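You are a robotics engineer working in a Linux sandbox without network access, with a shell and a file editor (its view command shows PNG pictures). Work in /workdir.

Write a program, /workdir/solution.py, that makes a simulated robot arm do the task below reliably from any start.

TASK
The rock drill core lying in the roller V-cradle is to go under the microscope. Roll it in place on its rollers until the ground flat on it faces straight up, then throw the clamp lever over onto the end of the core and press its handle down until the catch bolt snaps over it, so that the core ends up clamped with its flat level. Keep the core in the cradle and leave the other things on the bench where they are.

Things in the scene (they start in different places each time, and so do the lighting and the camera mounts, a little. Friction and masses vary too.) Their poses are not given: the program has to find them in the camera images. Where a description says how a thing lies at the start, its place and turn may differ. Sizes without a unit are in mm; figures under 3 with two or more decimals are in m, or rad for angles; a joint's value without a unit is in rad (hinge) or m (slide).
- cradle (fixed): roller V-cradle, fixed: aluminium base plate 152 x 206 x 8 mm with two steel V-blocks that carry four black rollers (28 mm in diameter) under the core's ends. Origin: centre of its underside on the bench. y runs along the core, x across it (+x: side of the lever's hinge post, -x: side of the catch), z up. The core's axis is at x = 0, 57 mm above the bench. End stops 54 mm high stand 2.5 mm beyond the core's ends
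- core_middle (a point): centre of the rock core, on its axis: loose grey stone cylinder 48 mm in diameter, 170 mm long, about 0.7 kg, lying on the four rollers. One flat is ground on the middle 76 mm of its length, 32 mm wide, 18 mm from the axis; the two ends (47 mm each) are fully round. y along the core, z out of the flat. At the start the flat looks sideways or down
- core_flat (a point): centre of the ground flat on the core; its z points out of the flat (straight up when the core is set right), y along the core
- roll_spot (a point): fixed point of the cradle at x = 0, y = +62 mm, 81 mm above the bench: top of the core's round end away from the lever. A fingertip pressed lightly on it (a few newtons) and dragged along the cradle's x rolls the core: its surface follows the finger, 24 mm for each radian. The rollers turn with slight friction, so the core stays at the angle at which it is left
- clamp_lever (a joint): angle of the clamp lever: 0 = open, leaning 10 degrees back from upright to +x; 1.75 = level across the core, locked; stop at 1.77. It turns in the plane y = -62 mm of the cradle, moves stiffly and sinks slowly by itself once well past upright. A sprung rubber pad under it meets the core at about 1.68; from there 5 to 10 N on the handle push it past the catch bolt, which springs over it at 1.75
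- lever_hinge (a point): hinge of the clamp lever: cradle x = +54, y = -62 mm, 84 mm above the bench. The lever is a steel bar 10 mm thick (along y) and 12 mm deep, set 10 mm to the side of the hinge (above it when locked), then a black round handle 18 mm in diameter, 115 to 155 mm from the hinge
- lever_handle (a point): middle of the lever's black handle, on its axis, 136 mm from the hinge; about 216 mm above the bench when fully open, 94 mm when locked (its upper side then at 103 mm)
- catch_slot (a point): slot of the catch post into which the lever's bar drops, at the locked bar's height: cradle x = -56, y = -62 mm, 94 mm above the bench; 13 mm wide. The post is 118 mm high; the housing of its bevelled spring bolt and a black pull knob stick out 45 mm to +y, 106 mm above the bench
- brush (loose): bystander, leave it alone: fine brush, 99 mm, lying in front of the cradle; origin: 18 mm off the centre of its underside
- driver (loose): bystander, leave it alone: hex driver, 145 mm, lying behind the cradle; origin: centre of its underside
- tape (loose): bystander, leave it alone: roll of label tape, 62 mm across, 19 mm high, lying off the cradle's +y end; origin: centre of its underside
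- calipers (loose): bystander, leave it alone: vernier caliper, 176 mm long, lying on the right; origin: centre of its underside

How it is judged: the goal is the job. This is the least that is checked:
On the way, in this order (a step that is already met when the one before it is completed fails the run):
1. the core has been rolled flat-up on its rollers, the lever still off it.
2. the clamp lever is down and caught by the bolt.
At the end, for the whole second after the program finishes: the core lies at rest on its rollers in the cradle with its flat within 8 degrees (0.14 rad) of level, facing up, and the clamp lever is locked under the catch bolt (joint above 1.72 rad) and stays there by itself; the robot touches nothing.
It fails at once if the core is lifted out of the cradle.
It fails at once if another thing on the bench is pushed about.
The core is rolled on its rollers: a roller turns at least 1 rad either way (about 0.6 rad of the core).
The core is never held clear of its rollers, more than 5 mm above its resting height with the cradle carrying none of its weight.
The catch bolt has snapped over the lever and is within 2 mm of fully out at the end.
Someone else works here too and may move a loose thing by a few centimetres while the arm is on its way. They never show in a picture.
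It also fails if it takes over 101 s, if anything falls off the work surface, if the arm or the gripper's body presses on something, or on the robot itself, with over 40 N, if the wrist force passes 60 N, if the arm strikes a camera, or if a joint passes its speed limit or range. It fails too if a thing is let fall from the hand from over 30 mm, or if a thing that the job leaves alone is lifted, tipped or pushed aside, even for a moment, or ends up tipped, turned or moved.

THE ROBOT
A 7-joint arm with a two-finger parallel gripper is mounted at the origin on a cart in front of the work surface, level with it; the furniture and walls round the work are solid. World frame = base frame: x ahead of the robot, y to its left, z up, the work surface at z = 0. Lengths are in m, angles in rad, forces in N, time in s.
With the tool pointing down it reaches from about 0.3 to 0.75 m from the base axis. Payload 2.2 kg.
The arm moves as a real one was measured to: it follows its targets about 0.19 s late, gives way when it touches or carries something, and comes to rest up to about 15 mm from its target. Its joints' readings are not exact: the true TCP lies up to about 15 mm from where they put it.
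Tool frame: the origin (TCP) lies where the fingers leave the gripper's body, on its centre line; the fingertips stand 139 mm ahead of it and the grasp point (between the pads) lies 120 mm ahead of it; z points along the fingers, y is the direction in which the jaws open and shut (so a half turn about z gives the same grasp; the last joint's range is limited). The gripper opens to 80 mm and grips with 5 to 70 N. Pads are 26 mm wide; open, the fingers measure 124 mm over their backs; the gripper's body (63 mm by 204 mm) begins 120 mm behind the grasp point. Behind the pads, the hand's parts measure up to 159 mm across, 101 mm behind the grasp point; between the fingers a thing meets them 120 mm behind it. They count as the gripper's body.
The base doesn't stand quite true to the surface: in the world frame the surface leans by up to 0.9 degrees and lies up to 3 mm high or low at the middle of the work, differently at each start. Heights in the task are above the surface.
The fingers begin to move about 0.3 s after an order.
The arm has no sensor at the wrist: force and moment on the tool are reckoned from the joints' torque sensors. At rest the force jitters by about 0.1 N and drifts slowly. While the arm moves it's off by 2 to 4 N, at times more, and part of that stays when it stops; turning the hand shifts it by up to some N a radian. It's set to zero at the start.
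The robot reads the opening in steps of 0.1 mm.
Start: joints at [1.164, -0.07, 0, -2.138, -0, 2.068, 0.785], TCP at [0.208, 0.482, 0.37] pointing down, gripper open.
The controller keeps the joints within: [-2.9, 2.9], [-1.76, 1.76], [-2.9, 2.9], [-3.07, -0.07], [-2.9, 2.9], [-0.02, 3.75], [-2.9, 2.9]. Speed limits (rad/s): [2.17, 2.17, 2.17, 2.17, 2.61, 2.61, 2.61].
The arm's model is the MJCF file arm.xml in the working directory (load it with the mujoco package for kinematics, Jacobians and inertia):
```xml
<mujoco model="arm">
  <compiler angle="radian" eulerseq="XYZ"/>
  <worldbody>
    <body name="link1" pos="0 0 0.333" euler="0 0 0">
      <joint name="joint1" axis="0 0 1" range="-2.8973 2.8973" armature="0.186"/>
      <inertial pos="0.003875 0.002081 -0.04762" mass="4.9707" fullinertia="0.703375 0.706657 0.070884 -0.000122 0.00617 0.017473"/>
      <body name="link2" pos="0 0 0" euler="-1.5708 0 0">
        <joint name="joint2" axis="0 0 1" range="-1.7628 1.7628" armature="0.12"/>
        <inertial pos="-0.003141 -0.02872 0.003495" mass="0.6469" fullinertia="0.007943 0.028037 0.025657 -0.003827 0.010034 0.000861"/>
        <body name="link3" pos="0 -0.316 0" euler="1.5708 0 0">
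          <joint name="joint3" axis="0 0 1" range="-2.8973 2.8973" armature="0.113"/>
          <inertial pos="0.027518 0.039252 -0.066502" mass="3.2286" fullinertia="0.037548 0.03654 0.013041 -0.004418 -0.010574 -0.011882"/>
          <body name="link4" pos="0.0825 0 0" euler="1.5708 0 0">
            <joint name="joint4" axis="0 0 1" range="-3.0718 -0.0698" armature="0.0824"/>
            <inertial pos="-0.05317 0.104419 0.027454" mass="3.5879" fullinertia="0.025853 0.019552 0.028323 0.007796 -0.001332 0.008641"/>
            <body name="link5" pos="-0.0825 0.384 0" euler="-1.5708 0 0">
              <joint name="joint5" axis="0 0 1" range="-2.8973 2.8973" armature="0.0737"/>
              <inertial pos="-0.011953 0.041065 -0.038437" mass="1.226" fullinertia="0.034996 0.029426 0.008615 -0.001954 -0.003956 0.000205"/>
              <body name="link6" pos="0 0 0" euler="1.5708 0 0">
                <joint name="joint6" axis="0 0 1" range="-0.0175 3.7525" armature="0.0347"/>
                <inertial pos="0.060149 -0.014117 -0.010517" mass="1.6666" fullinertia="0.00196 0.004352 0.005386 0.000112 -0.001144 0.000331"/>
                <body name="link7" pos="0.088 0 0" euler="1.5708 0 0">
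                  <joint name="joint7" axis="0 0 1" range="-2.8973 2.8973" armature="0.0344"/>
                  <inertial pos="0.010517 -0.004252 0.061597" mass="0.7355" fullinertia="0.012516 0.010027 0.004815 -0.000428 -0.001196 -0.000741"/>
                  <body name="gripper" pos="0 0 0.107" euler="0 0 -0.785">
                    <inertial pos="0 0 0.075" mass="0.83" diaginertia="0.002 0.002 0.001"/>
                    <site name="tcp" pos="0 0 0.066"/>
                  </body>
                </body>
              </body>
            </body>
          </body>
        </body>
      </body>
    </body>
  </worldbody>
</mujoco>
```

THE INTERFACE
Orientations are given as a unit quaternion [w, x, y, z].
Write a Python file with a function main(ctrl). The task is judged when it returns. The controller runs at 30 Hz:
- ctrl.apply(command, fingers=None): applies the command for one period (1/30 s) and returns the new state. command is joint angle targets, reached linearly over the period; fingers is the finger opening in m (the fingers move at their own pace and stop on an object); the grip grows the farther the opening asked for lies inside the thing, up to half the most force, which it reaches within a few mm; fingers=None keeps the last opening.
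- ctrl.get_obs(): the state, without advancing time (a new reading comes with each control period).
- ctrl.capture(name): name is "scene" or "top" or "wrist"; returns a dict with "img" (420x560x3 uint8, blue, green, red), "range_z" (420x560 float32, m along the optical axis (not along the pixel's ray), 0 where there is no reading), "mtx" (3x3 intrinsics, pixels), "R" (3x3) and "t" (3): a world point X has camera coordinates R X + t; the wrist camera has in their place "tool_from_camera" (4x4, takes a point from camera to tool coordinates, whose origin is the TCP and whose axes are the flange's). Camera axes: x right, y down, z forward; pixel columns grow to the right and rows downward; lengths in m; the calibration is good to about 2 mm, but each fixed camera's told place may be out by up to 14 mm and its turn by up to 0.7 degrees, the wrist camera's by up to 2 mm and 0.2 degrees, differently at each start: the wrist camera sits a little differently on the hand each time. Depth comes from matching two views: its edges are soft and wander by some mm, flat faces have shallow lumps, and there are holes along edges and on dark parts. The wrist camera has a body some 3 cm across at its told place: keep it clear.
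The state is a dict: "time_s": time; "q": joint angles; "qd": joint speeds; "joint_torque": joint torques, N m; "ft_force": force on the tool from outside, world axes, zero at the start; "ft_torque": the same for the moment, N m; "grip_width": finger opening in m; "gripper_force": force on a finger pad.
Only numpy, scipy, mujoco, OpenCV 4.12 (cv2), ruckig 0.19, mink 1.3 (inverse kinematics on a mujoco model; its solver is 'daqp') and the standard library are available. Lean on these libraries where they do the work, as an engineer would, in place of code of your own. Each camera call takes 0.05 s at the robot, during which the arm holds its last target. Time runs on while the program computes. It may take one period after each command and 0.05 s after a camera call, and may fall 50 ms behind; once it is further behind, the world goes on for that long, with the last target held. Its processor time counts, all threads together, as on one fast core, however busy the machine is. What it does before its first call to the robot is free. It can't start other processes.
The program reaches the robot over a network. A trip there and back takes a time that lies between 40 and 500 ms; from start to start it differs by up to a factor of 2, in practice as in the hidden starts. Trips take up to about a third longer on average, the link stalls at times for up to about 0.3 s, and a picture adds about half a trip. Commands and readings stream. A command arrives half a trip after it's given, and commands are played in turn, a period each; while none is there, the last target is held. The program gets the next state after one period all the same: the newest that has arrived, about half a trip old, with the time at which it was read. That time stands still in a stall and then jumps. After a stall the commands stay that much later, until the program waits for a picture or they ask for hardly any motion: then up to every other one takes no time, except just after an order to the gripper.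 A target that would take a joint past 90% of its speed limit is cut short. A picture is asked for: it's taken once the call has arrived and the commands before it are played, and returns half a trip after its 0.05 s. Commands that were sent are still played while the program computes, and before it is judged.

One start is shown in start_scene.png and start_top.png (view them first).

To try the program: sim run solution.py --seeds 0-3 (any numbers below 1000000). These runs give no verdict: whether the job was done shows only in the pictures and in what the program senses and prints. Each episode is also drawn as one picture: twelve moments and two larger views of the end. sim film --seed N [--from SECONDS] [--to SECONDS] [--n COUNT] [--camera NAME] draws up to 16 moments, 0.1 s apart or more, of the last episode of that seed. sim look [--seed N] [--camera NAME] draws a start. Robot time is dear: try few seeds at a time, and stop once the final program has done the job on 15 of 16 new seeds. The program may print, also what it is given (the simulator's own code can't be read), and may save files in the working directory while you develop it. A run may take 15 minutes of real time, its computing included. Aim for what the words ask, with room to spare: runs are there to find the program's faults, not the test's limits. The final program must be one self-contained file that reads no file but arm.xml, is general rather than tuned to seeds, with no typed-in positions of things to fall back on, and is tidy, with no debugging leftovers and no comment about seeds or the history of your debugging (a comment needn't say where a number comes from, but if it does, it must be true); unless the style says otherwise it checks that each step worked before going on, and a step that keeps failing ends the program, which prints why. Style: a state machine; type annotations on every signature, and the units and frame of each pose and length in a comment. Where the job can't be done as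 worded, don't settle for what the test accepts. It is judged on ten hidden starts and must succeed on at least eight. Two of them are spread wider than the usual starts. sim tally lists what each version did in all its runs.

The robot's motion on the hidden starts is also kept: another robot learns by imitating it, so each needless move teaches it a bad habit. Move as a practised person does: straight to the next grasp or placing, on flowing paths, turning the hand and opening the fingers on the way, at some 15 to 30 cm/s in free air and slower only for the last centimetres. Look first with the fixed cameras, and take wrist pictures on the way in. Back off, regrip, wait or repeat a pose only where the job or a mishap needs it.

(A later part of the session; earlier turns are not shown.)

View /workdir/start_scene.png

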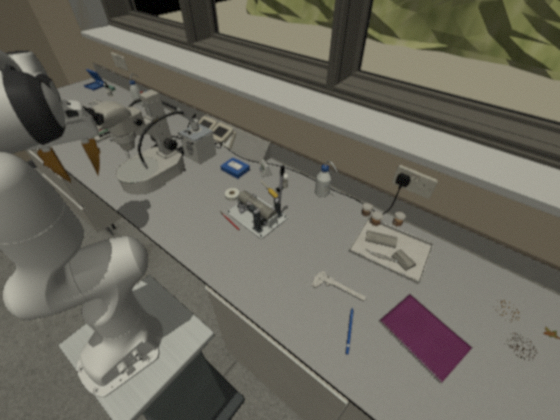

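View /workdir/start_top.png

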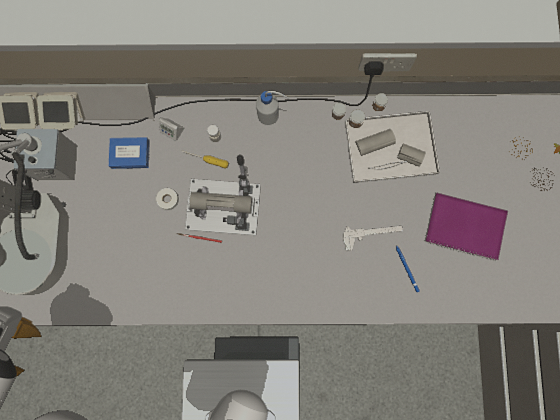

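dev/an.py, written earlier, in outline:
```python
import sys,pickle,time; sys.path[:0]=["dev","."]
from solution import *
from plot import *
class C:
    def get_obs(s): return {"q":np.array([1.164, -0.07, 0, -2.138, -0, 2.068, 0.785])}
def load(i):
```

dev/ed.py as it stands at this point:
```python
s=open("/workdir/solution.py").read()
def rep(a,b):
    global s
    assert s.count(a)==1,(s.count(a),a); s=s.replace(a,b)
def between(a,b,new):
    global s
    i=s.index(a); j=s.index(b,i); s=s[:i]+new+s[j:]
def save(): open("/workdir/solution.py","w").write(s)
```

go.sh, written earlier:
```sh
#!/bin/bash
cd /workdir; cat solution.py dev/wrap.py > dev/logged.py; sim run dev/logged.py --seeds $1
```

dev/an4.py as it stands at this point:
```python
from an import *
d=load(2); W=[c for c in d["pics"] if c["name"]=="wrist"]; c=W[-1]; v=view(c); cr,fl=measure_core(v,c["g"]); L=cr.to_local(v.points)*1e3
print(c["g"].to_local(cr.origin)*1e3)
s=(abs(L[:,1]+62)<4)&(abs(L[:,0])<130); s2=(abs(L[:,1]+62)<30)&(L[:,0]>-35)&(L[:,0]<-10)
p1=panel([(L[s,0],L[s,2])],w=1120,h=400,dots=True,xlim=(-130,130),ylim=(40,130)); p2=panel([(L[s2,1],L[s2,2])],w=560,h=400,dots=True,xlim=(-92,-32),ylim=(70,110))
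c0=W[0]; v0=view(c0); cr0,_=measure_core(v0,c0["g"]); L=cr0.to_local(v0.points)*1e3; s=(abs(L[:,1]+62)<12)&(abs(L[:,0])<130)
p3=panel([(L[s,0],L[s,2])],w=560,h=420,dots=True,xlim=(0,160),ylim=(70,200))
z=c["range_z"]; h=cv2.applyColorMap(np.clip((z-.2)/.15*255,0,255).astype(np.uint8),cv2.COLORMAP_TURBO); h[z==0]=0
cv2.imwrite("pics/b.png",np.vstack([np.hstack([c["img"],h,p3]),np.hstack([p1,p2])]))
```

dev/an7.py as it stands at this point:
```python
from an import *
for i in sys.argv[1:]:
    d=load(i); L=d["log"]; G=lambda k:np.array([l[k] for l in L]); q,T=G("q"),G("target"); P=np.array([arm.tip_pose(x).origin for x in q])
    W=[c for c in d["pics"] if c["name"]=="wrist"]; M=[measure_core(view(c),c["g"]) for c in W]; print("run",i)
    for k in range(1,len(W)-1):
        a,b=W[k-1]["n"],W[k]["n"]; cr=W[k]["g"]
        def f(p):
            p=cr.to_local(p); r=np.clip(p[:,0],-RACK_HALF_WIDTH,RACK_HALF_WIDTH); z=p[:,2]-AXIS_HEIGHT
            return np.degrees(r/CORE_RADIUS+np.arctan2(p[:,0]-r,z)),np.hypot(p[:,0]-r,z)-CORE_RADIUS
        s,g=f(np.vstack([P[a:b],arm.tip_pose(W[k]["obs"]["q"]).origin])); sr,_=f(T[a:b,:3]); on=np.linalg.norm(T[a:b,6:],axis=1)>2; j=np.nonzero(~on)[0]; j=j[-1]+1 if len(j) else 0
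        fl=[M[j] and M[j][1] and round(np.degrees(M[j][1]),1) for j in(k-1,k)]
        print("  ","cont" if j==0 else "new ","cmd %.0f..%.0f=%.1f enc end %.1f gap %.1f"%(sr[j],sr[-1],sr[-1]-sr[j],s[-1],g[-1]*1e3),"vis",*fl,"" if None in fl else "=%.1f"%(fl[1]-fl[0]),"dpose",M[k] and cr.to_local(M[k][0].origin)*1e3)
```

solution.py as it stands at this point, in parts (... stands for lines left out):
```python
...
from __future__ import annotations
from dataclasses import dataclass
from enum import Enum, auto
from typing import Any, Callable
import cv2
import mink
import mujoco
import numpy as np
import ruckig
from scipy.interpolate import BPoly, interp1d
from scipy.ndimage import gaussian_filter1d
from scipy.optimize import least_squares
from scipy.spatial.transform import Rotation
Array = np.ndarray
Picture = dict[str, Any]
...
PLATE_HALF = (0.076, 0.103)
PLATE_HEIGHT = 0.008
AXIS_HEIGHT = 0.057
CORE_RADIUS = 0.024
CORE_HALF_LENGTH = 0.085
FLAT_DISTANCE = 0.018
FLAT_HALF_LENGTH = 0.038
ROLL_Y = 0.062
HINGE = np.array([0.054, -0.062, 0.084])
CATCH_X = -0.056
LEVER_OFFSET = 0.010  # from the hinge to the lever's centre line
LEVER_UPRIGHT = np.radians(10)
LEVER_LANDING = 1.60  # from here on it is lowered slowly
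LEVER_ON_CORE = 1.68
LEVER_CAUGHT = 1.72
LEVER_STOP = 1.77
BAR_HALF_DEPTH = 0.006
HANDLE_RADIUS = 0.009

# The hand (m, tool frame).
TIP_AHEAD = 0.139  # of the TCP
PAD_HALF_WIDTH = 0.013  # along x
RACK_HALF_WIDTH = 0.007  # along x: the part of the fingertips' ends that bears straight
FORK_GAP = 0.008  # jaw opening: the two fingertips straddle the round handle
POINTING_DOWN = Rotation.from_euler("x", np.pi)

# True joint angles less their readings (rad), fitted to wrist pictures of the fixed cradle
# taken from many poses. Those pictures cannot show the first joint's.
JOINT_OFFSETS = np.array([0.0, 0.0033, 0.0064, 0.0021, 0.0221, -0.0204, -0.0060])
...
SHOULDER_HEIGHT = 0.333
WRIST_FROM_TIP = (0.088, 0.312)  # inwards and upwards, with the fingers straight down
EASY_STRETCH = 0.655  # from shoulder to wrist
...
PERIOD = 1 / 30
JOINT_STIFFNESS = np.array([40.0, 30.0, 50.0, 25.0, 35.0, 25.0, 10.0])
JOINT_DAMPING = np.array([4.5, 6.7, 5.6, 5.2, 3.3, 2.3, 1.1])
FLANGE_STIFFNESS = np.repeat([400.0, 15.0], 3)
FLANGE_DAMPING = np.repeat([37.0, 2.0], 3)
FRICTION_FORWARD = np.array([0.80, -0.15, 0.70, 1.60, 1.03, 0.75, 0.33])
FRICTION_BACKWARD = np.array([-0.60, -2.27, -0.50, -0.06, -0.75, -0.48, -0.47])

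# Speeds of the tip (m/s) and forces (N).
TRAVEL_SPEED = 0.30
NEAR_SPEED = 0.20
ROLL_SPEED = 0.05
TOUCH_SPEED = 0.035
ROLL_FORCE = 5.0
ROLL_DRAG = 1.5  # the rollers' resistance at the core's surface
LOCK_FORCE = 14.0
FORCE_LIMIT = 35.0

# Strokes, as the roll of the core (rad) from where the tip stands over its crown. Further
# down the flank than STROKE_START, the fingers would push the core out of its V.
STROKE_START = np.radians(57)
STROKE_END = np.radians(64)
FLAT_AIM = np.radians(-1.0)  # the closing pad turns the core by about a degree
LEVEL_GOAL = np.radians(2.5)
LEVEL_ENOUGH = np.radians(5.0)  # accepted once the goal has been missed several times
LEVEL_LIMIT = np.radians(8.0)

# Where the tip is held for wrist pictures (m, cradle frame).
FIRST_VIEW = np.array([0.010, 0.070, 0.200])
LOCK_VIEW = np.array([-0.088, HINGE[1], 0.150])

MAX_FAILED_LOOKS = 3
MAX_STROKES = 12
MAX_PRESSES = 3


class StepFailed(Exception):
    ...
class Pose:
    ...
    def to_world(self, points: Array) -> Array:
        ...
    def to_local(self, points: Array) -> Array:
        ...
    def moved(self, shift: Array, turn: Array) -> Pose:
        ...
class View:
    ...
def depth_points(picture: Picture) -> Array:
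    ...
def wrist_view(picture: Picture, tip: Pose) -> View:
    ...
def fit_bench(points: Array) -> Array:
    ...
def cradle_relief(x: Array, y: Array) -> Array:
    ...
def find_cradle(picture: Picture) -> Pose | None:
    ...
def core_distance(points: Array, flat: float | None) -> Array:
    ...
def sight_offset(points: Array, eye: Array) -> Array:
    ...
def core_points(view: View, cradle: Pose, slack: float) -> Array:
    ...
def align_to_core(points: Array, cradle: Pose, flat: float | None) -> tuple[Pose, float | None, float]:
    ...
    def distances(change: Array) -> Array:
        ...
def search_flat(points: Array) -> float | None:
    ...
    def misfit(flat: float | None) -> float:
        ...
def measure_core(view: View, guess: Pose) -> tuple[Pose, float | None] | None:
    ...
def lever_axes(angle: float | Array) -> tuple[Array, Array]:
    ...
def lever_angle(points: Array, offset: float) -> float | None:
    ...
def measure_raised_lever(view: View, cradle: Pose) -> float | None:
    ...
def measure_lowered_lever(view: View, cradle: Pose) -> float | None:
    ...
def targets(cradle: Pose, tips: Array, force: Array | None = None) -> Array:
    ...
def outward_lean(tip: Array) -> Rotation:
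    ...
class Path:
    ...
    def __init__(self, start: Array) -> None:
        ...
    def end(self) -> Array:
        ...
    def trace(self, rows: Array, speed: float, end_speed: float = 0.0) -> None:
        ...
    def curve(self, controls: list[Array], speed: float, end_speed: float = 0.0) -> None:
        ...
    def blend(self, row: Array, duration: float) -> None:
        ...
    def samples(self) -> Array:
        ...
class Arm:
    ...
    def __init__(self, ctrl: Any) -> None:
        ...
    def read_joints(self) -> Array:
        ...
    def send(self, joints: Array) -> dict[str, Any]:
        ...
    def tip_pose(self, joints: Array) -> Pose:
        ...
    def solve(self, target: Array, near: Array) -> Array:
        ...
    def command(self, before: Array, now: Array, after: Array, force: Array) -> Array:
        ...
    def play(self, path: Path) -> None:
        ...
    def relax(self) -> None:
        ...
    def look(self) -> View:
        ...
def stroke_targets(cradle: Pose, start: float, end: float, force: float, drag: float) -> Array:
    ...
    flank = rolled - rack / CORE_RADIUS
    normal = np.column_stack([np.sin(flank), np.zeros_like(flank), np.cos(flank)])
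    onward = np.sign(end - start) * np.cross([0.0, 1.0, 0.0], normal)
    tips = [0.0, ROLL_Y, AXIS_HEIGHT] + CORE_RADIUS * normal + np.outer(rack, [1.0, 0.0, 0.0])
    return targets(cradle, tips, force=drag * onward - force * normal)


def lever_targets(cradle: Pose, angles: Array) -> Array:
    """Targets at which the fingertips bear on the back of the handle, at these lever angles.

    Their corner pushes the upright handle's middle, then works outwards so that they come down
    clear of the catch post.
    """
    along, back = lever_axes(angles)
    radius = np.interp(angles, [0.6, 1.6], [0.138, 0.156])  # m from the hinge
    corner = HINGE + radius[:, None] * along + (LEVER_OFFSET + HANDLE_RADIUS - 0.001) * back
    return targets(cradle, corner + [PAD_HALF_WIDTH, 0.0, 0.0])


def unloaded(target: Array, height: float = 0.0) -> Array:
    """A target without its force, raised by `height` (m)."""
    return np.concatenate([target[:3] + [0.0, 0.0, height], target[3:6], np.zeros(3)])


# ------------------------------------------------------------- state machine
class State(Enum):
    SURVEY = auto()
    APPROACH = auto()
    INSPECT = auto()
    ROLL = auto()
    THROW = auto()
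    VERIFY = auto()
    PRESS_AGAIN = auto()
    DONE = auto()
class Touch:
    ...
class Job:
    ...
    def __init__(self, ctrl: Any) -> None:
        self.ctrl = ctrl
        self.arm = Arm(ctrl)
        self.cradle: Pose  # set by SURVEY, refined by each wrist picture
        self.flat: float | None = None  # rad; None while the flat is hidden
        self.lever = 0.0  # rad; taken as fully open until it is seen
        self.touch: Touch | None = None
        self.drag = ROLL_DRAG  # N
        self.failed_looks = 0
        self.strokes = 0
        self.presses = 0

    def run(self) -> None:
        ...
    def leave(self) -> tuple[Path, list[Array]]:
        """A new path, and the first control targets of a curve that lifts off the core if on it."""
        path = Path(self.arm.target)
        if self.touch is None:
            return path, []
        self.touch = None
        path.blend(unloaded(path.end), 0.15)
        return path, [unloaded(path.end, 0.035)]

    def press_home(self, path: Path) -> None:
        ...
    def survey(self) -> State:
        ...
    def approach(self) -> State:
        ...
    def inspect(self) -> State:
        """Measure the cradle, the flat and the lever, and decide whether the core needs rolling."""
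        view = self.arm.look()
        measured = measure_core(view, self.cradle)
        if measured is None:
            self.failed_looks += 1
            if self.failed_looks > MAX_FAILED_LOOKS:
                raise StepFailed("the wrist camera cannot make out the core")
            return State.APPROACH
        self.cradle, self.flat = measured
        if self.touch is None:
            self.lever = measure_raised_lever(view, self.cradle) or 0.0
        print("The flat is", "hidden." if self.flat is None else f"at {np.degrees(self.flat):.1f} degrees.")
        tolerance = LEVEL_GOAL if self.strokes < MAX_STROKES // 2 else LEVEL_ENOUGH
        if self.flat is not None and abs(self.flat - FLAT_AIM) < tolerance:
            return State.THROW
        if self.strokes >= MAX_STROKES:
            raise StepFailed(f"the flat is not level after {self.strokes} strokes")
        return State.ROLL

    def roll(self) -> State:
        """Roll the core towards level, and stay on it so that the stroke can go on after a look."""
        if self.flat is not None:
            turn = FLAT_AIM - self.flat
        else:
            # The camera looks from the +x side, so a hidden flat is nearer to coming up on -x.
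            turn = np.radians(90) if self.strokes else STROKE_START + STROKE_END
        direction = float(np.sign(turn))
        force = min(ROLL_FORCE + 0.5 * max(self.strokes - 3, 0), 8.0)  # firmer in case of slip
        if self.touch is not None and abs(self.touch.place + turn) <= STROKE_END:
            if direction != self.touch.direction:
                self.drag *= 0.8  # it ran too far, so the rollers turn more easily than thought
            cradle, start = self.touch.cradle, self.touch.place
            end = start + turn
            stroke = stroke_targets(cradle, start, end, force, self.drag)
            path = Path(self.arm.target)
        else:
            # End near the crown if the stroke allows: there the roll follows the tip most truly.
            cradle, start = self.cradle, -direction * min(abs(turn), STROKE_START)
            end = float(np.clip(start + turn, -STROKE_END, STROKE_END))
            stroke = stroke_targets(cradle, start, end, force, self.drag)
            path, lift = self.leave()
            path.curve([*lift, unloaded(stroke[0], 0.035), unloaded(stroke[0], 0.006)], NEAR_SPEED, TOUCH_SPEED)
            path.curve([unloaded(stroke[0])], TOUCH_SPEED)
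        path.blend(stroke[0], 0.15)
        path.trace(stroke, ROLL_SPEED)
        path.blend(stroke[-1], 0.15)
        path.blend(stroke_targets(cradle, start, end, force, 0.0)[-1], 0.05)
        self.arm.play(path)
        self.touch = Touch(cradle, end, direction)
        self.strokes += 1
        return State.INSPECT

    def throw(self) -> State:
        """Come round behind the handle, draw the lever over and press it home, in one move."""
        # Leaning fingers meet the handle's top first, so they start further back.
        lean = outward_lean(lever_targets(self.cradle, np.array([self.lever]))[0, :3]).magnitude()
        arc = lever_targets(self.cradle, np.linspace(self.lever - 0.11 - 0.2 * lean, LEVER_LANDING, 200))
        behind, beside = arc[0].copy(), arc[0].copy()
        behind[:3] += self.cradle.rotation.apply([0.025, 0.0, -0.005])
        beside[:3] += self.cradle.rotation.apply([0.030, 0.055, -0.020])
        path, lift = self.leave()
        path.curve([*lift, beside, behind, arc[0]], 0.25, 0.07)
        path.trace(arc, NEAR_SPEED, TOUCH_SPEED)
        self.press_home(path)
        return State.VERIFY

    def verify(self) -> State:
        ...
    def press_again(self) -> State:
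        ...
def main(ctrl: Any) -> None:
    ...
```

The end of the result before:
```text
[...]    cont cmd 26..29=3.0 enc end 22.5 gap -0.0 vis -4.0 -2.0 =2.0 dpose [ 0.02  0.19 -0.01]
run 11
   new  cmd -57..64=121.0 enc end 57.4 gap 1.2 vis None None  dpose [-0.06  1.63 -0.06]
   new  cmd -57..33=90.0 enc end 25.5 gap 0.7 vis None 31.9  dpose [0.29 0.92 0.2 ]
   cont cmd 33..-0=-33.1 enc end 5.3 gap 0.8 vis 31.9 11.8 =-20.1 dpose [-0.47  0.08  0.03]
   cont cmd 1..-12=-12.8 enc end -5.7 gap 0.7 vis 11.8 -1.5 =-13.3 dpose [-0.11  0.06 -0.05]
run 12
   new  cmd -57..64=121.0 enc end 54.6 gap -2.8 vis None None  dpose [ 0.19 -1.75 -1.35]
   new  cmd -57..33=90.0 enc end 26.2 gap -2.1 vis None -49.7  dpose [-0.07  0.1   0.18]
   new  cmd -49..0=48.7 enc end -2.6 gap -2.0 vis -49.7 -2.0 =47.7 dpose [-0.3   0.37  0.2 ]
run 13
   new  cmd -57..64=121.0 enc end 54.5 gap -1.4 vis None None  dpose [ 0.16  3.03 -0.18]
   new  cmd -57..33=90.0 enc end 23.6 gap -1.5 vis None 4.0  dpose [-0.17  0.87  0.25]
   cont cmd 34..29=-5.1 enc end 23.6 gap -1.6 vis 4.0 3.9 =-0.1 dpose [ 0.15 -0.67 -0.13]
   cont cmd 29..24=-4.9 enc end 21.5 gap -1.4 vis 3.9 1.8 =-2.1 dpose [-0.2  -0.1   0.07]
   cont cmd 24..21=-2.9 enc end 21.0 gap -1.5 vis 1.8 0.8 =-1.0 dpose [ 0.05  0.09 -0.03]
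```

```bash
cd /workdir; cat > dev/an8.py <<'E'
from an import *
cases=[(12,0,115),(9,0,-123),(1,0,-130),(3,0,-118),(3,1,-118),(3,3,-87),(3,5,-77),(5,0,101),(6,0,105),(7,0,107),(10,0,-72),(2,0,-65),(2,8,93),(13,0,172),(11,0,-162),(11,1,-50),(13,1,-76),(8,0,-58)]
ims=[]
for i,k,tr in cases:
    c=[c for c in load(i)["pics"] if c["name"]=="wrist"][k]; v=view(c); cr,fl=measure_core(v,c["g"]); L=cr.to_local(v.points); eye=cr.to_local(v.eye)
    e=eye[::2]-[0,AXIS_HEIGHT]; psi=np.arctan2(*e); b=sight_offset(L,eye); w=(L[:,0]*np.sin(psi)+(L[:,2]-AXIS_HEIGHT)*np.cos(psi))
    # y at which the ray passes the core
    D=np.hypot(*e); y=eye[1]+(L[:,1]-eye[1])*(D-.005)/(D-w); S=[]
    for s in (abs(y)<.028,(abs(y)>.045)&(abs(y)<.075)):
        s=s&(abs(b)<.03); S.append((b[s][::2]*1e3,w[s][::2]*1e3))
    a=np.linspace(-1.57,1.57,200); S.append((24*np.sin(a)*(1+.024*np.cos(a)/D*0),24*np.cos(a)))
    ims.append(panel([S[1],S[0],S[2]],"run %d/%d true~%d est %s psi %.0f"%(i,k,tr,fl and round(np.degrees(fl)),np.degrees(psi)),w=600,h=300,dots=True,xlim=(-30,30),ylim=(-55,28)))
cv2.imwrite("pics/a.png",np.vstack([np.hstack(ims[i:i+3]) for i in range(0,18,3)]))
E
python dev/an8.py
```

View /workdir/pics/a.png

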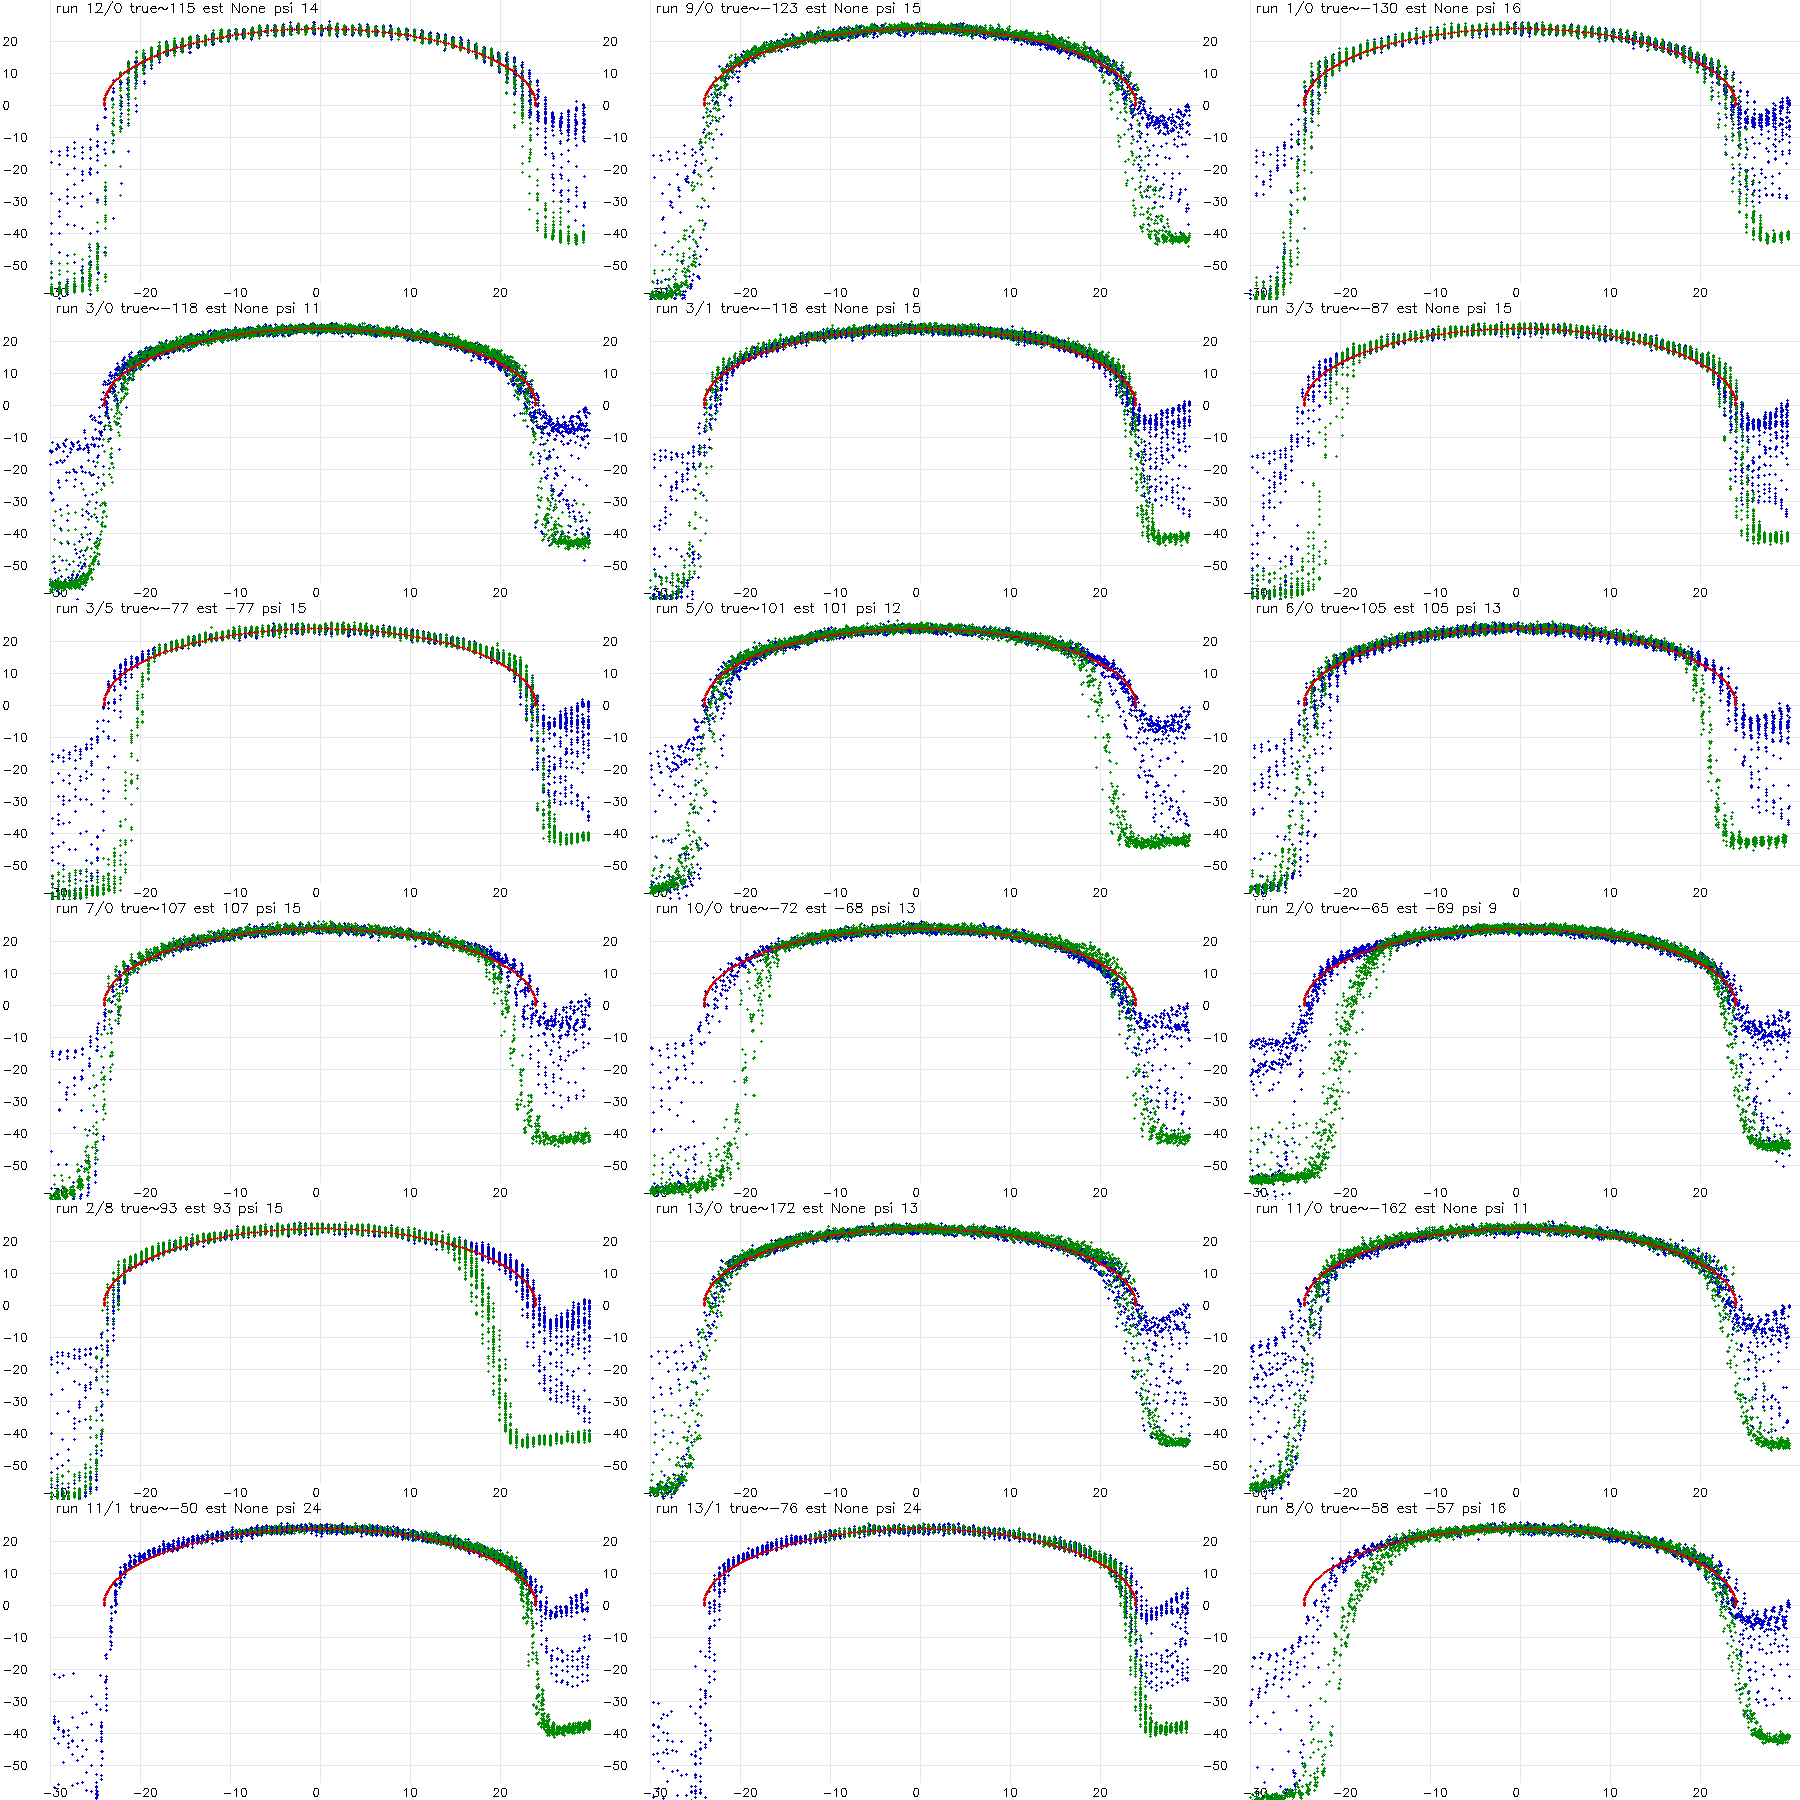

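```bash
cd /workdir/dev; python - <<'E'
from ed import *
between("    def roll(self)","    def throw(self)",'''    def roll(self) -> State:
        """Roll the core towards level with one stroke, going on from the last one if there is room."""
        # The camera looks from the +x side, so a hidden flat is nearer to coming up on -x.
        turn = STROKE_START + STROKE_END if self.flat is None else FLAT_AIM - self.flat
        direction = float(np.sign(turn))
        force = min(ROLL_FORCE + 0.5 * max(self.strokes - 3, 0), 8.0)  # firmer in case of slip
        if self.touch is not None and abs(self.touch.place + turn) <= STROKE_END:
            cradle, start = self.touch.cradle, self.touch.place
            end = start + turn
            if direction != self.touch.direction:
                # The arm stands bent back by the drag; it has to unbend and bend the other way.
                tip = self.arm.tip_pose(self.arm.read_joints()).origin
                lag = self.touch.direction * (start - place_on_core(cradle.to_local(tip)))
                end += direction * max(lag + min(lag, USUAL_LAG), -abs(turn) / 2)
            stroke = stroke_targets(cradle, start, end, force, ROLL_DRAG)
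            path = Path(self.arm.target)
        else:
            # End on the crown if the stroke allows: there the roll follows the tip most truly.
            cradle, start = self.cradle, -direction * min(abs(turn), STROKE_START)
            end = float(np.clip(start + turn, -STROKE_END, STROKE_END))
            stroke = stroke_targets(cradle, start, end, force, ROLL_DRAG)
            path, lift = self.leave()
            path.curve([*lift, unloaded(stroke[0], 0.025), unloaded(stroke[0], 0.006)], NEAR_SPEED, TOUCH_SPEED)
            path.curve([unloaded(stroke[0])], TOUCH_SPEED)
        path.blend(stroke[0], 0.15)
        path.trace(stroke, ROLL_SPEED)
        if abs(end) <= STROKE_STAY:
            path.blend(stroke[-1], 0.15)  # time for the core to catch up
            path.blend(stroke_targets(cradle, start, end, force, 0.0)[-1], 0.05)
            self.touch = Touch(cradle, end, direction)
        else:
            path.blend(unloaded(stroke[-1]), 0.15)
            path.curve([unloaded(stroke[-1], 0.030), targets(cradle, CORE_VIEW)], NEAR_SPEED)
            self.touch = None
        self.arm.play(path)
        self.strokes += 1
        return State.INSPECT

''')
rep("        self.drag = ROLL_DRAG  # N\n","")
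rep("STROKE_END = np.radians(64)\n","STROKE_END = np.radians(64)\nSTROKE_STAY = np.radians(42)  # past this the fingers hide the flat, so they lift off to look\nUSUAL_LAG = np.radians(3)  # of the tip behind its target, on the crown\n")
rep("LEVEL_GOAL = np.radians(2.5)","LEVEL_GOAL = np.radians(3.0)")
rep("LOCK_VIEW =","CORE_VIEW = np.array([-0.015, ROLL_Y, 0.100])\nLOCK_VIEW =")
rep("def lever_targets",'''def place_on_core(tip: Array) -> float:
    """How far (rad from the crown) a stroke has got with the tip at `tip` (m, cradle frame)."""
    rack = np.clip(tip[0], -RACK_HALF_WIDTH, RACK_HALF_WIDTH)
    return float(rack / CORE_RADIUS + np.arctan2(tip[0] - rack, tip[2] - AXIS_HEIGHT))


def lever_targets''')
rep('''        if self.touch is None:
            self.lever = measure_raised_lever(view, self.cradle) or 0.0
''','''        lever = measure_raised_lever(view, self.cradle)
        if lever is not None:
            self.lever = lever
''')
save()
E
cd ..; cat > dev/t3.py <<'E'
from an import *
class D(C):
    def apply(s,q,f=None): s.T.append(s.j.arm.target); return {"ft_force":np.zeros(3)}
def clear(T,cr,lever):
    al,bk=lever_axes(lever); Hw=cr.to_world(np.array([HINGE+r*al+.01*bk for r in np.linspace(.05,.155,30)])); B=[];F=[]
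    for t in T:
        l=Pose(t[:3],outward_lean(t[:3])*Rotation.from_rotvec(t[3:6])*POINTING_DOWN).to_local(Hw)
        B.append(np.linalg.norm(np.maximum(np.c_[abs(l[:,0])-.0315,abs(l[:,1])-.102,l[:,2]+.139],0),axis=1).min()-.009)
        F.append(np.linalg.norm(np.maximum(np.c_[abs(l[:,0])-.013,abs(l[:,1])-.008+.3*np.minimum(l[:,2],0),l[:,2]],0),axis=1).min()-.009)
    return min(B)*1e3,min(F)*1e3
for x,y,yaw in [(.55,0,0),(.64,-.2,-.5),(.64,-.2,.5),(.66,.05,.5)]:
  for lever in (0,.2,.4):
    o=[]
    for fl in (-10,-98,98,None):
        c=D(); c.T=[]; j=c.j=Job(c); j.cradle=Pose(np.array([x,y,0]),Rotation.from_euler("z",yaw)); j.lever=lever; j.flat=fl and np.radians(fl)
        j.approach(); j.roll(); n=len(c.T); j.throw(); T=np.array(c.T); m=np.argmax(j.cradle.to_local(T[:,:3])[:,1]<-.059)
        o.append("roll %.0f leave %.0f finger %.0f"%(clear(T[:n],j.cradle,lever)[0],*clear(T[n+12:m],j.cradle,lever)))
    print(x,y,yaw,lever,*o,sep=" | ")
E
python dev/t3.py
```

```text
0.55 | 0 | 0 | 0 | roll 51 leave 27 finger 15 | roll 36 leave 18 finger 17 | roll 30 leave 32 finger 13 | roll 28 leave 31 finger 17
0.55 | 0 | 0 | 0.2 | roll 27 leave 10 finger 22 | roll 16 leave 6 finger 23 | roll 14 leave 17 finger 20 | roll 13 leave 17 finger 23
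0.55 | 0 | 0 | 0.4 | roll 13 leave 7 finger 23 | roll 13 leave 7 finger 22 | roll 13 leave 7 finger 21 | roll 13 leave 11 finger 23
0.64 | -0.2 | -0.5 | 0 | roll 51 leave 26 finger 9 | roll 36 leave 17 finger 10 | roll 30 leave 32 finger 7 | roll 28 leave 30 finger 10
0.64 | -0.2 | -0.5 | 0.2 | roll 27 leave 10 finger 18 | roll 16 leave 6 finger 20 | roll 14 leave 16 finger 16 | roll 13 leave 17 finger 19
0.64 | -0.2 | -0.5 | 0.4 | roll 13 leave 7 finger 23 | roll 13 leave 6 finger 22 | roll 13 leave 7 finger 22 | roll 13 leave 11 finger 23
0.64 | -0.2 | 0.5 | 0 | roll 51 leave 25 finger 17 | roll 36 leave 17 finger 18 | roll 30 leave 31 finger 15 | roll 28 leave 29 finger 18
0.64 | -0.2 | 0.5 | 0.2 | roll 27 leave 10 finger 24 | roll 16 leave 6 finger 24 | roll 14 leave 16 finger 22 | roll 13 leave 17 finger 24
0.64 | -0.2 | 0.5 | 0.4 | roll 13 leave 7 finger 24 | roll 13 leave 7 finger 25 | roll 13 leave 7 finger 24 | roll 13 leave 11 finger 26
0.66 | 0.05 | 0.5 | 0 | roll 51 leave 25 finger 14 | roll 36 leave 17 finger 15 | roll 30 leave 31 finger 12 | roll 28 leave 30 finger 15
0.66 | 0.05 | 0.5 | 0.2 | roll 27 leave 10 finger 22 | roll 16 leave 6 finger 22 | roll 14 leave 16 finger 19 | roll 13 leave 17 finger 23
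0.66 | 0.05 | 0.5 | 0.4 | roll 13 leave 7 finger 23 | roll 13 leave 7 finger 23 | roll 13 leave 7 finger 23 | roll 13 leave 11 finger 25
```

```bash
cd /workdir/dev; python - <<'E'
from ed import *
between("        behind, beside = arc[0].copy()","        path.trace(arc",'''        path, lift = self.leave()
        # Rise first: the hand's body has to pass over the top of the handle.
        above = shifted(unloaded(path.end), self.cradle, [0.030, 0.005, 0.075])
        beside = shifted(arc[0], self.cradle, [0.040, 0.060, -0.010])
        behind = shifted(arc[0], self.cradle, [0.025, 0.0, -0.005])
        path.curve([*lift, above, beside, behind, arc[0]], SWING_SPEED, 2 * TOUCH_SPEED)
''')
rep("NEAR_SPEED = 0.20","SWING_SPEED = 0.25\nNEAR_SPEED = 0.20")
rep("def unloaded(",'''def shifted(target: Array, cradle: Pose, shift: list[float]) -> Array:
    """A target moved by `shift` (m, cradle axes)."""
    return np.concatenate([target[:3] + cradle.rotation.apply(shift), target[3:]])


def unloaded(''')
rep("ROLL_Y = 0.062","ROLL_Y = 0.065  # on the free round end, far enough out for the hand's body to clear the lever")
save()
E
cd ..; python dev/t3.py | head -6;  dev/go.sh 16-21; python dev/an7.py 14 15 16 17 18 19
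```

```text
0.55 | 0 | 0 | 0 | roll 52 leave 40 finger 19 | roll 38 leave 31 finger 19 | roll 32 leave 46 finger 19 | roll 30 leave 54 finger 20
0.55 | 0 | 0 | 0.2 | roll 29 leave 23 finger 22 | roll 19 leave 16 finger 22 | roll 17 leave 29 finger 22 | roll 16 leave 35 finger 22
0.55 | 0 | 0 | 0.4 | roll 16 leave 16 finger 23 | roll 16 leave 16 finger 22 | roll 16 leave 17 finger 23 | roll 16 leave 23 finger 23
0.64 | -0.2 | -0.5 | 0 | roll 52 leave 40 finger 16 | roll 38 leave 31 finger 16 | roll 32 leave 45 finger 14 | roll 30 leave 53 finger 16
0.64 | -0.2 | -0.5 | 0.2 | roll 29 leave 23 finger 21 | roll 19 leave 16 finger 22 | roll 17 leave 29 finger 22 | roll 16 leave 35 finger 22
0.64 | -0.2 | -0.5 | 0.4 | roll 16 leave 16 finger 23 | roll 16 leave 15 finger 22 | roll 16 leave 17 finger 23 | roll 16 leave 23 finger 23
seed 16: ran (21.47 s, 0.22 s of it while the program computed)
  peaks (forces smoothed over 0.04 s; joint_speed as a share of its limit): {'wrist_N': 16.21, 'joint_speed': 0.37}
  printed:
    The flat is hidden.
    The flat is hidden.
    The flat is at 20.2 degrees.
    The flat is at -1.1 degrees.
    Done: lever locked at 1.741 rad, flat at -0.6 degrees.
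    saved run 17
seed 17: ran (16.25 s, 0.15 s of it while the program computed)
  peaks (forces smoothed over 0.04 s; joint_speed as a share of its limit): {'wrist_N': 16.3, 'joint_speed': 0.35}
  printed:
    The flat is at -54.9 degrees.
    The flat is at -14.7 degrees.
    The flat is at -1.1 degrees.
    Done: lever locked at 1.742 rad, flat at -0.1 degrees.
    saved run 15
seed 18: ran (15.42 s, 0.1 s of it while the program computed)
  peaks (forces smoothed over 0.04 s; joint_speed as a share of its limit): {'wrist_N': 16.68, 'joint_speed': 0.34}
  printed:
    The flat is hidden.
    The flat is at 1.4 degrees.
    Done: lever locked at 1.738 rad, flat at 2.4 degrees.
    saved run 14
seed 19: ran (20.42 s, 0.11 s of it while the program computed)
  peaks (forces smoothed over 0.04 s; joint_speed as a share of its limit): {'wrist_N': 17.26, 'joint_speed': 0.33}
  printed:
    The flat is hidden.
    The flat is at -71.8 degrees.
    The flat is at -11.8 degrees.
    The flat is at -2.7 degrees.
    Done: lever locked at 1.741 rad, flat at -1.3 degrees.
    saved run 16
seed 20: ran (16.54 s, 0.2 s of it while the program computed)
  peaks (forces smoothed over 0.04 s; joint_speed as a share of its limit): {'wrist_N': 14.99, 'joint_speed': 0.46}
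  printed:
    The flat is at -64.5 degrees.
    The flat is at -7.2 degrees.
    The flat is at -0.6 degrees.
    Done: lever locked at 1.742 rad, flat at 0.3 degrees.
    saved run 18
seed 21: ran (14.35 s, 0.06 s of it while the program computed)
  peaks (forces smoothed over 0.04 s; joint_speed as a share of its limit): {'wrist_N': 15.23, 'joint_speed': 0.48}
  printed:
    The flat is at 41.9 degrees.
    The flat is at 0.3 degrees.
    Done: lever locked at 1.739 rad, flat at 1.0 degrees.
    saved run 19
seed 16 drawn, picture: /workdir/pics/film_26_16.png
seed 17 drawn, picture: /workdir/pics/film_26_17.png
seed 18 drawn, picture: /workdir/pics/film_26_18.png
seed 19 drawn, picture: /workdir/pics/film_26_19.png
seed 20 drawn, picture: /workdir/pics/film_26_20.png
seed 21 drawn, picture: /workdir/pics/film_26_21.png
6 run
run 14
Traceback (most recent call last):
  File "/workdir/dev/an7.py", line 12, in <module>
    print("  ","cont" if j==0 else "new ","cmd %.0f..%.0f=%.1f enc end %.1f gap %.1f"%(sr[j],sr[-1],sr[-1]-sr[j],s[-1],g[-1]*1e3),"vis",*fl,"" if None in fl else "=%.1f"%(fl[1]-fl[0]),"dpose",M[k] and cr.to_local(M[k][0].origin)*1e3)
                                                                                       ~~^^^
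IndexError: index 115 is out of bounds for axis 0 with size 115
```

```bash
cd /workdir; python dev/an.py 15 1 3; cp pics/a.png pics/b.png; python dev/an.py 16 1 2; python - <<'E'
import cv2,numpy as np
cv2.imwrite("pics/a.png",np.vstack([cv2.imread("pics/b.png"),cv2.imread("pics/a.png")]))
E
sed -i 's/j=np.nonzero(~on)\[0\]; j=j\[-1\]+1 if len(j) else 0/e=np.nonzero(on)[0][-1]; sr=sr[:e+1]; j=np.nonzero(~on[:e])[0]; j=j[-1]+1 if len(j) else 0/' dev/an7.py; python dev/an7.py 14 15 16 17 18 19
```

View /workdir/pics/a.png

```text
delay 0.46 end err [-1.31 -1.02 -2.52] qd 0.0012643192340721287
delay 0.47000000000000003 end err [-0.91 -0.26  1.55] qd 0.00225274009053649
delay 0.48 end err [-0.19 -0.94  0.86] qd 0.0029017632078717002
delay 0.49 end err [-1.09 -1.08 -1.03] qd 0.001185945260511905
run 14
   new  cmd -57..64=121.0 enc end -27.2 gap 20.2 vis None 1.4  dpose [-0.68 -0.67  0.53]
run 15
   new  cmd -54..-0=53.9 enc end -3.1 gap -2.5 vis -54.9 -14.7 =40.2 dpose [-0.27  0.39 -0.46]
   cont cmd 1..15=13.7 enc end 11.3 gap -2.1 vis -14.7 -1.1 =13.6 dpose [ 0.14 -1.19  0.08]
run 16
   new  cmd -57..64=121.0 enc end -27.3 gap 20.6 vis None -71.8  dpose [-0.39  1.61 -0.  ]
   new  cmd -57..14=70.8 enc end 11.2 gap -1.0 vis -71.8 -11.8 =60.0 dpose [-0.07 -1.67 -0.28]
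   cont cmd 13..24=10.7 enc end 19.3 gap -0.9 vis -11.8 -2.7 =9.1 dpose [0.11 0.84 0.02]
run 17
   new  cmd -57..64=121.0 enc end -27.1 gap 20.1 vis None None  dpose [-0.44  1.47  0.1 ]
   new  cmd -57..64=121.0 enc end -27.1 gap 20.1 vis None 20.2  dpose [ 0.08 -0.35  0.22]
   new  cmd 21..0=-21.2 enc end -0.1 gap -1.4 vis 20.2 -1.1 =-21.3 dpose [-0.1  -0.21 -0.27]
run 18
   new  cmd -57..6=63.5 enc end 3.0 gap -1.2 vis -64.5 -7.2 =57.3 dpose [-0.32  0.67 -0.04]
   cont cmd 8..14=6.2 enc end 10.2 gap -1.2 vis -7.2 -0.6 =6.6 dpose [-0.03 -0.21 -0.02]
run 19
   new  cmd 43..-0=-42.9 enc end 0.4 gap -1.0 vis 41.9 0.3 =-41.6 dpose [-0.35  4.17 -0.21]
```

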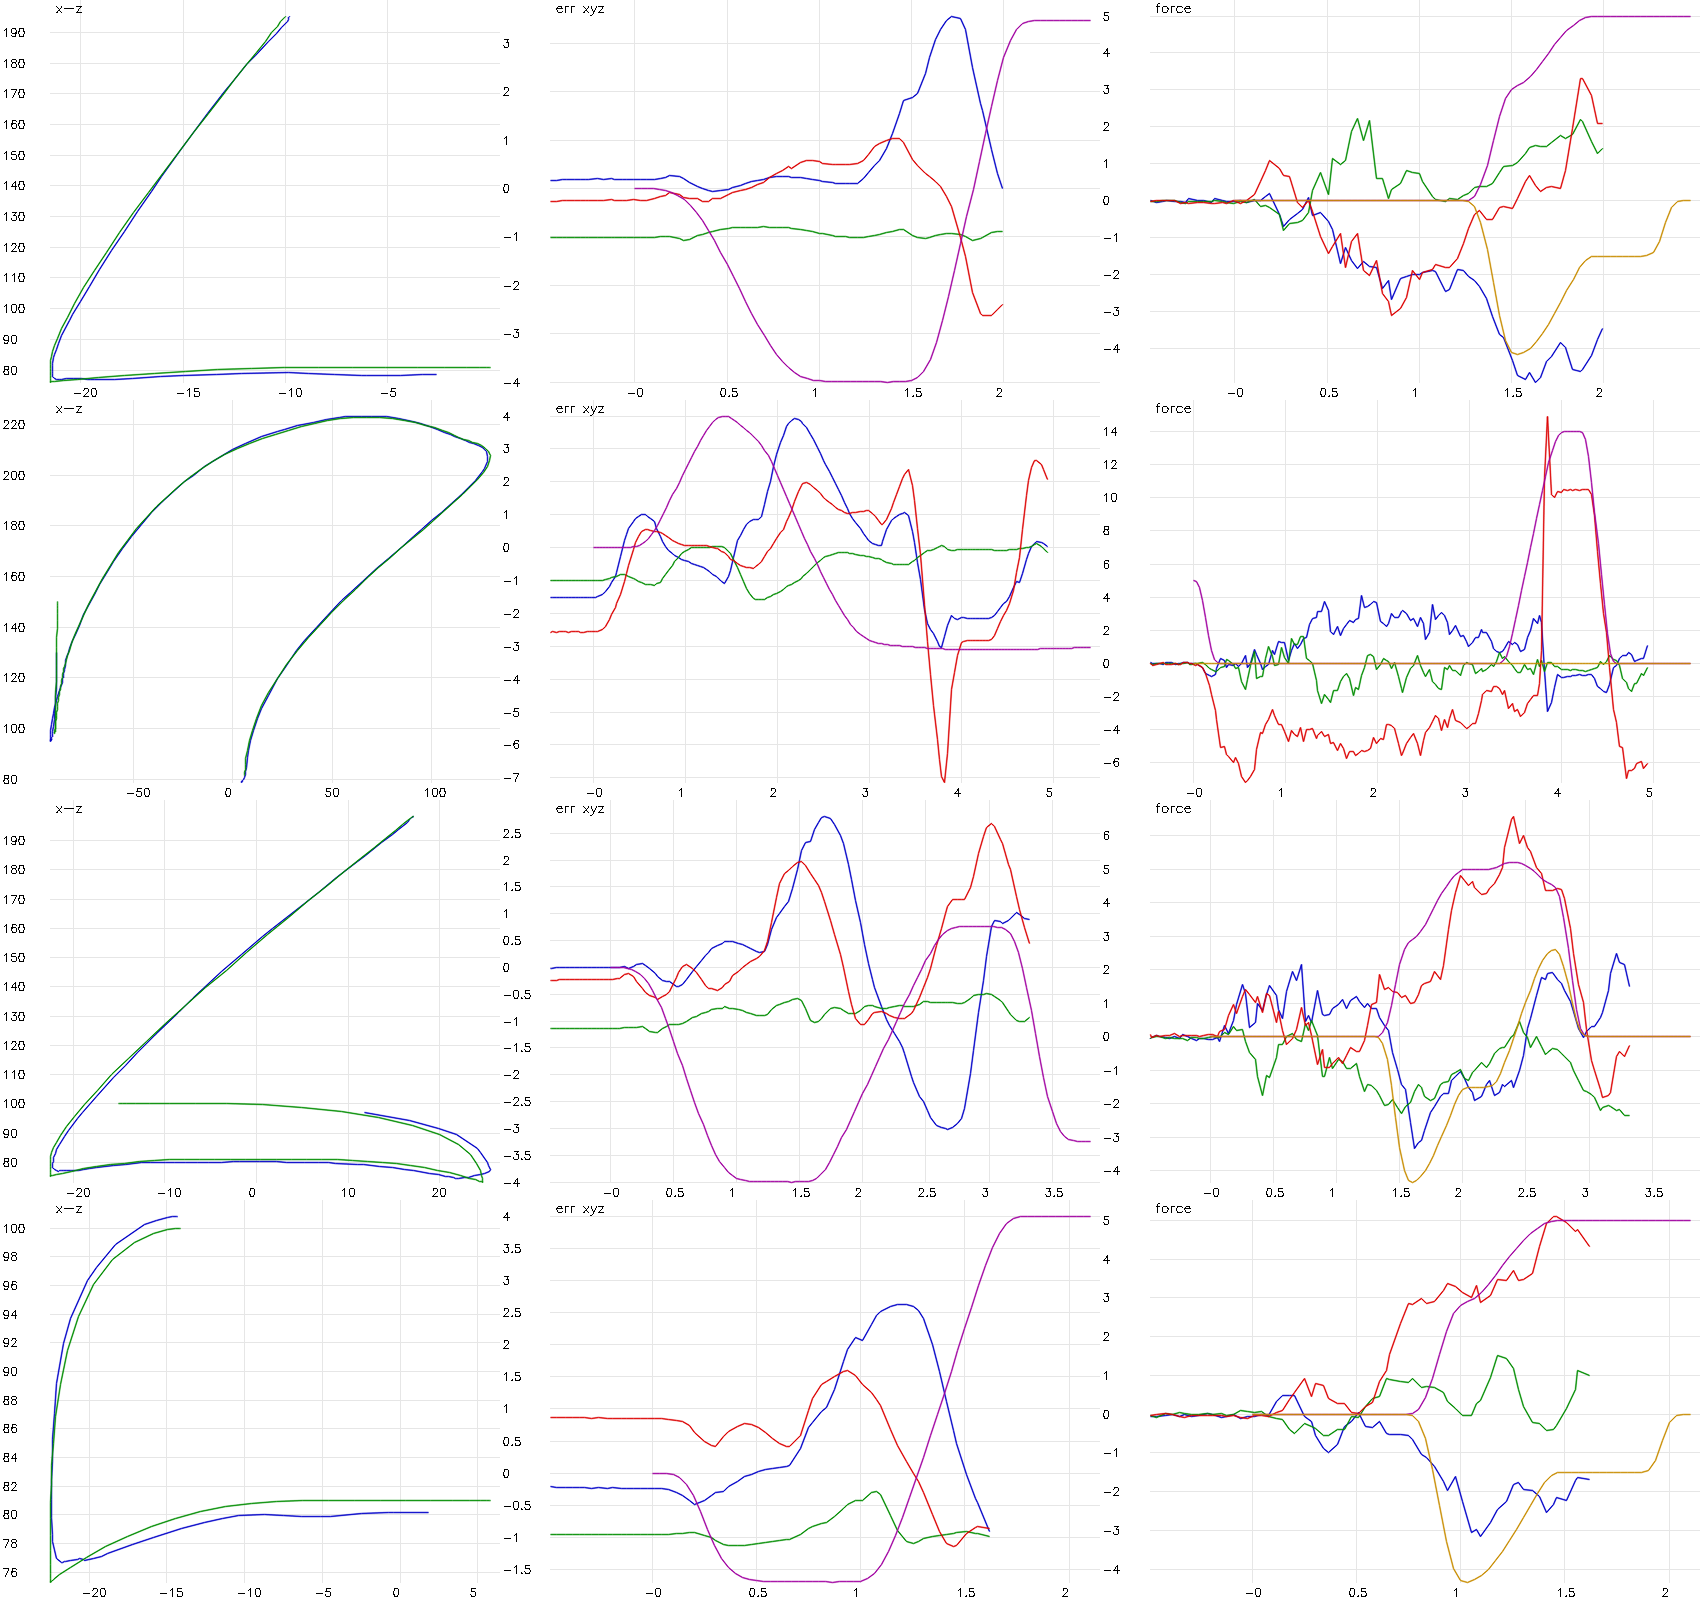

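```bash
cd /workdir/dev; python - <<'E'
from ed import *
rep("RACK_HALF_WIDTH = 0.007","RACK_HALF_WIDTH = 0.009")
rep("STROKE_START = np.radians(57)","STROKE_START = np.radians(59)")
rep("STROKE_END = np.radians(64)","STROKE_END = np.radians(66)")
rep("STROKE_STAY = np.radians(42)","STROKE_STAY = np.radians(45)")
save()
E
cd ..; dev/go.sh 7,8,17,19 | grep -v drawn; python dev/an7.py 20 21 22 23
```

```text
seed 7: ran (22.17 s, 0.1 s of it while the program computed)
  peaks (forces smoothed over 0.04 s; joint_speed as a share of its limit): {'wrist_N': 16.23, 'joint_speed': 0.37}
  printed:
    The flat is hidden.
    The flat is hidden.
    The flat is at 3.7 degrees.
    The flat is at 1.6 degrees.
    Done: lever locked at 1.740 rad, flat at 2.4 degrees.
    saved run 23
seed 8: ran (15.62 s, 0.1 s of it while the program computed)
  peaks (forces smoothed over 0.04 s; joint_speed as a share of its limit): {'wrist_N': 16.37, 'joint_speed': 0.39}
  printed:
    The flat is at 100.9 degrees.
    The flat is at 11.9 degrees.
    The flat is at -0.4 degrees.
    Done: lever locked at 1.740 rad, flat at 0.9 degrees.
    saved run 21
seed 17: ran (16.12 s, 0.11 s of it while the program computed)
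  peaks (forces smoothed over 0.04 s; joint_speed as a share of its limit): {'wrist_N': 16.46, 'joint_speed': 0.35}
  printed:
    The flat is at -54.9 degrees.
    The flat is at -7.0 degrees.
    The flat is at -0.9 degrees.
    Done: lever locked at 1.743 rad, flat at 0.2 degrees.
    saved run 20
seed 19: ran (20.37 s, 0.1 s of it while the program computed)
  peaks (forces smoothed over 0.04 s; joint_speed as a share of its limit): {'wrist_N': 17.34, 'joint_speed': 0.33}
  printed:
    The flat is hidden.
    The flat is at -67.0 degrees.
    The flat is at -7.5 degrees.
    The flat is at -0.6 degrees.
    Done: lever locked at 1.740 rad, flat at 0.3 degrees.
    saved run 22
4 run
run 20
   new  cmd -54..-0=53.9 enc end -3.3 gap -2.5 vis -54.9 -7.0 =47.9 dpose [-0.3   0.62 -0.41]
   cont cmd 1..7=6.0 enc end 3.7 gap -2.1 vis -7.0 -0.9 =6.1 dpose [ 0.02 -0.51 -0.  ]
run 21
   new  cmd 59..-43=-101.9 enc end -39.6 gap -0.5 vis 100.9 11.9 =-89.0 dpose [0.03 5.24 0.81]
   cont cmd -44..-57=-13.3 enc end -29.5 gap 19.1 vis 11.9 -0.4 =-12.3 dpose [-0.03 -0.01 -0.48]
run 22
   new  cmd -59..66=125.0 enc end -29.5 gap 20.3 vis None -67.0  dpose [-0.47  0.08  0.01]
   new  cmd -59..7=66.0 enc end 4.4 gap -1.0 vis -67.0 -7.5 =59.5 dpose [-0.05 -0.44 -0.27]
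   cont cmd 7..13=6.5 enc end 10.7 gap -0.7 vis -7.5 -0.6 =6.9 dpose [-0.05 -0.14  0.04]
run 23
   new  cmd -59..66=125.0 enc end -29.3 gap 19.8 vis None None  dpose [ 0.09 -0.52 -0.09]
   new  cmd -59..66=125.0 enc end -28.6 gap 19.5 vis None 3.7  dpose [0.65 0.74 0.97]
   new  cmd 5..0=-4.7 enc end -0.1 gap -2.0 vis 3.7 1.6 =-2.1 dpose [-0.69 -0.91 -1.12]
```

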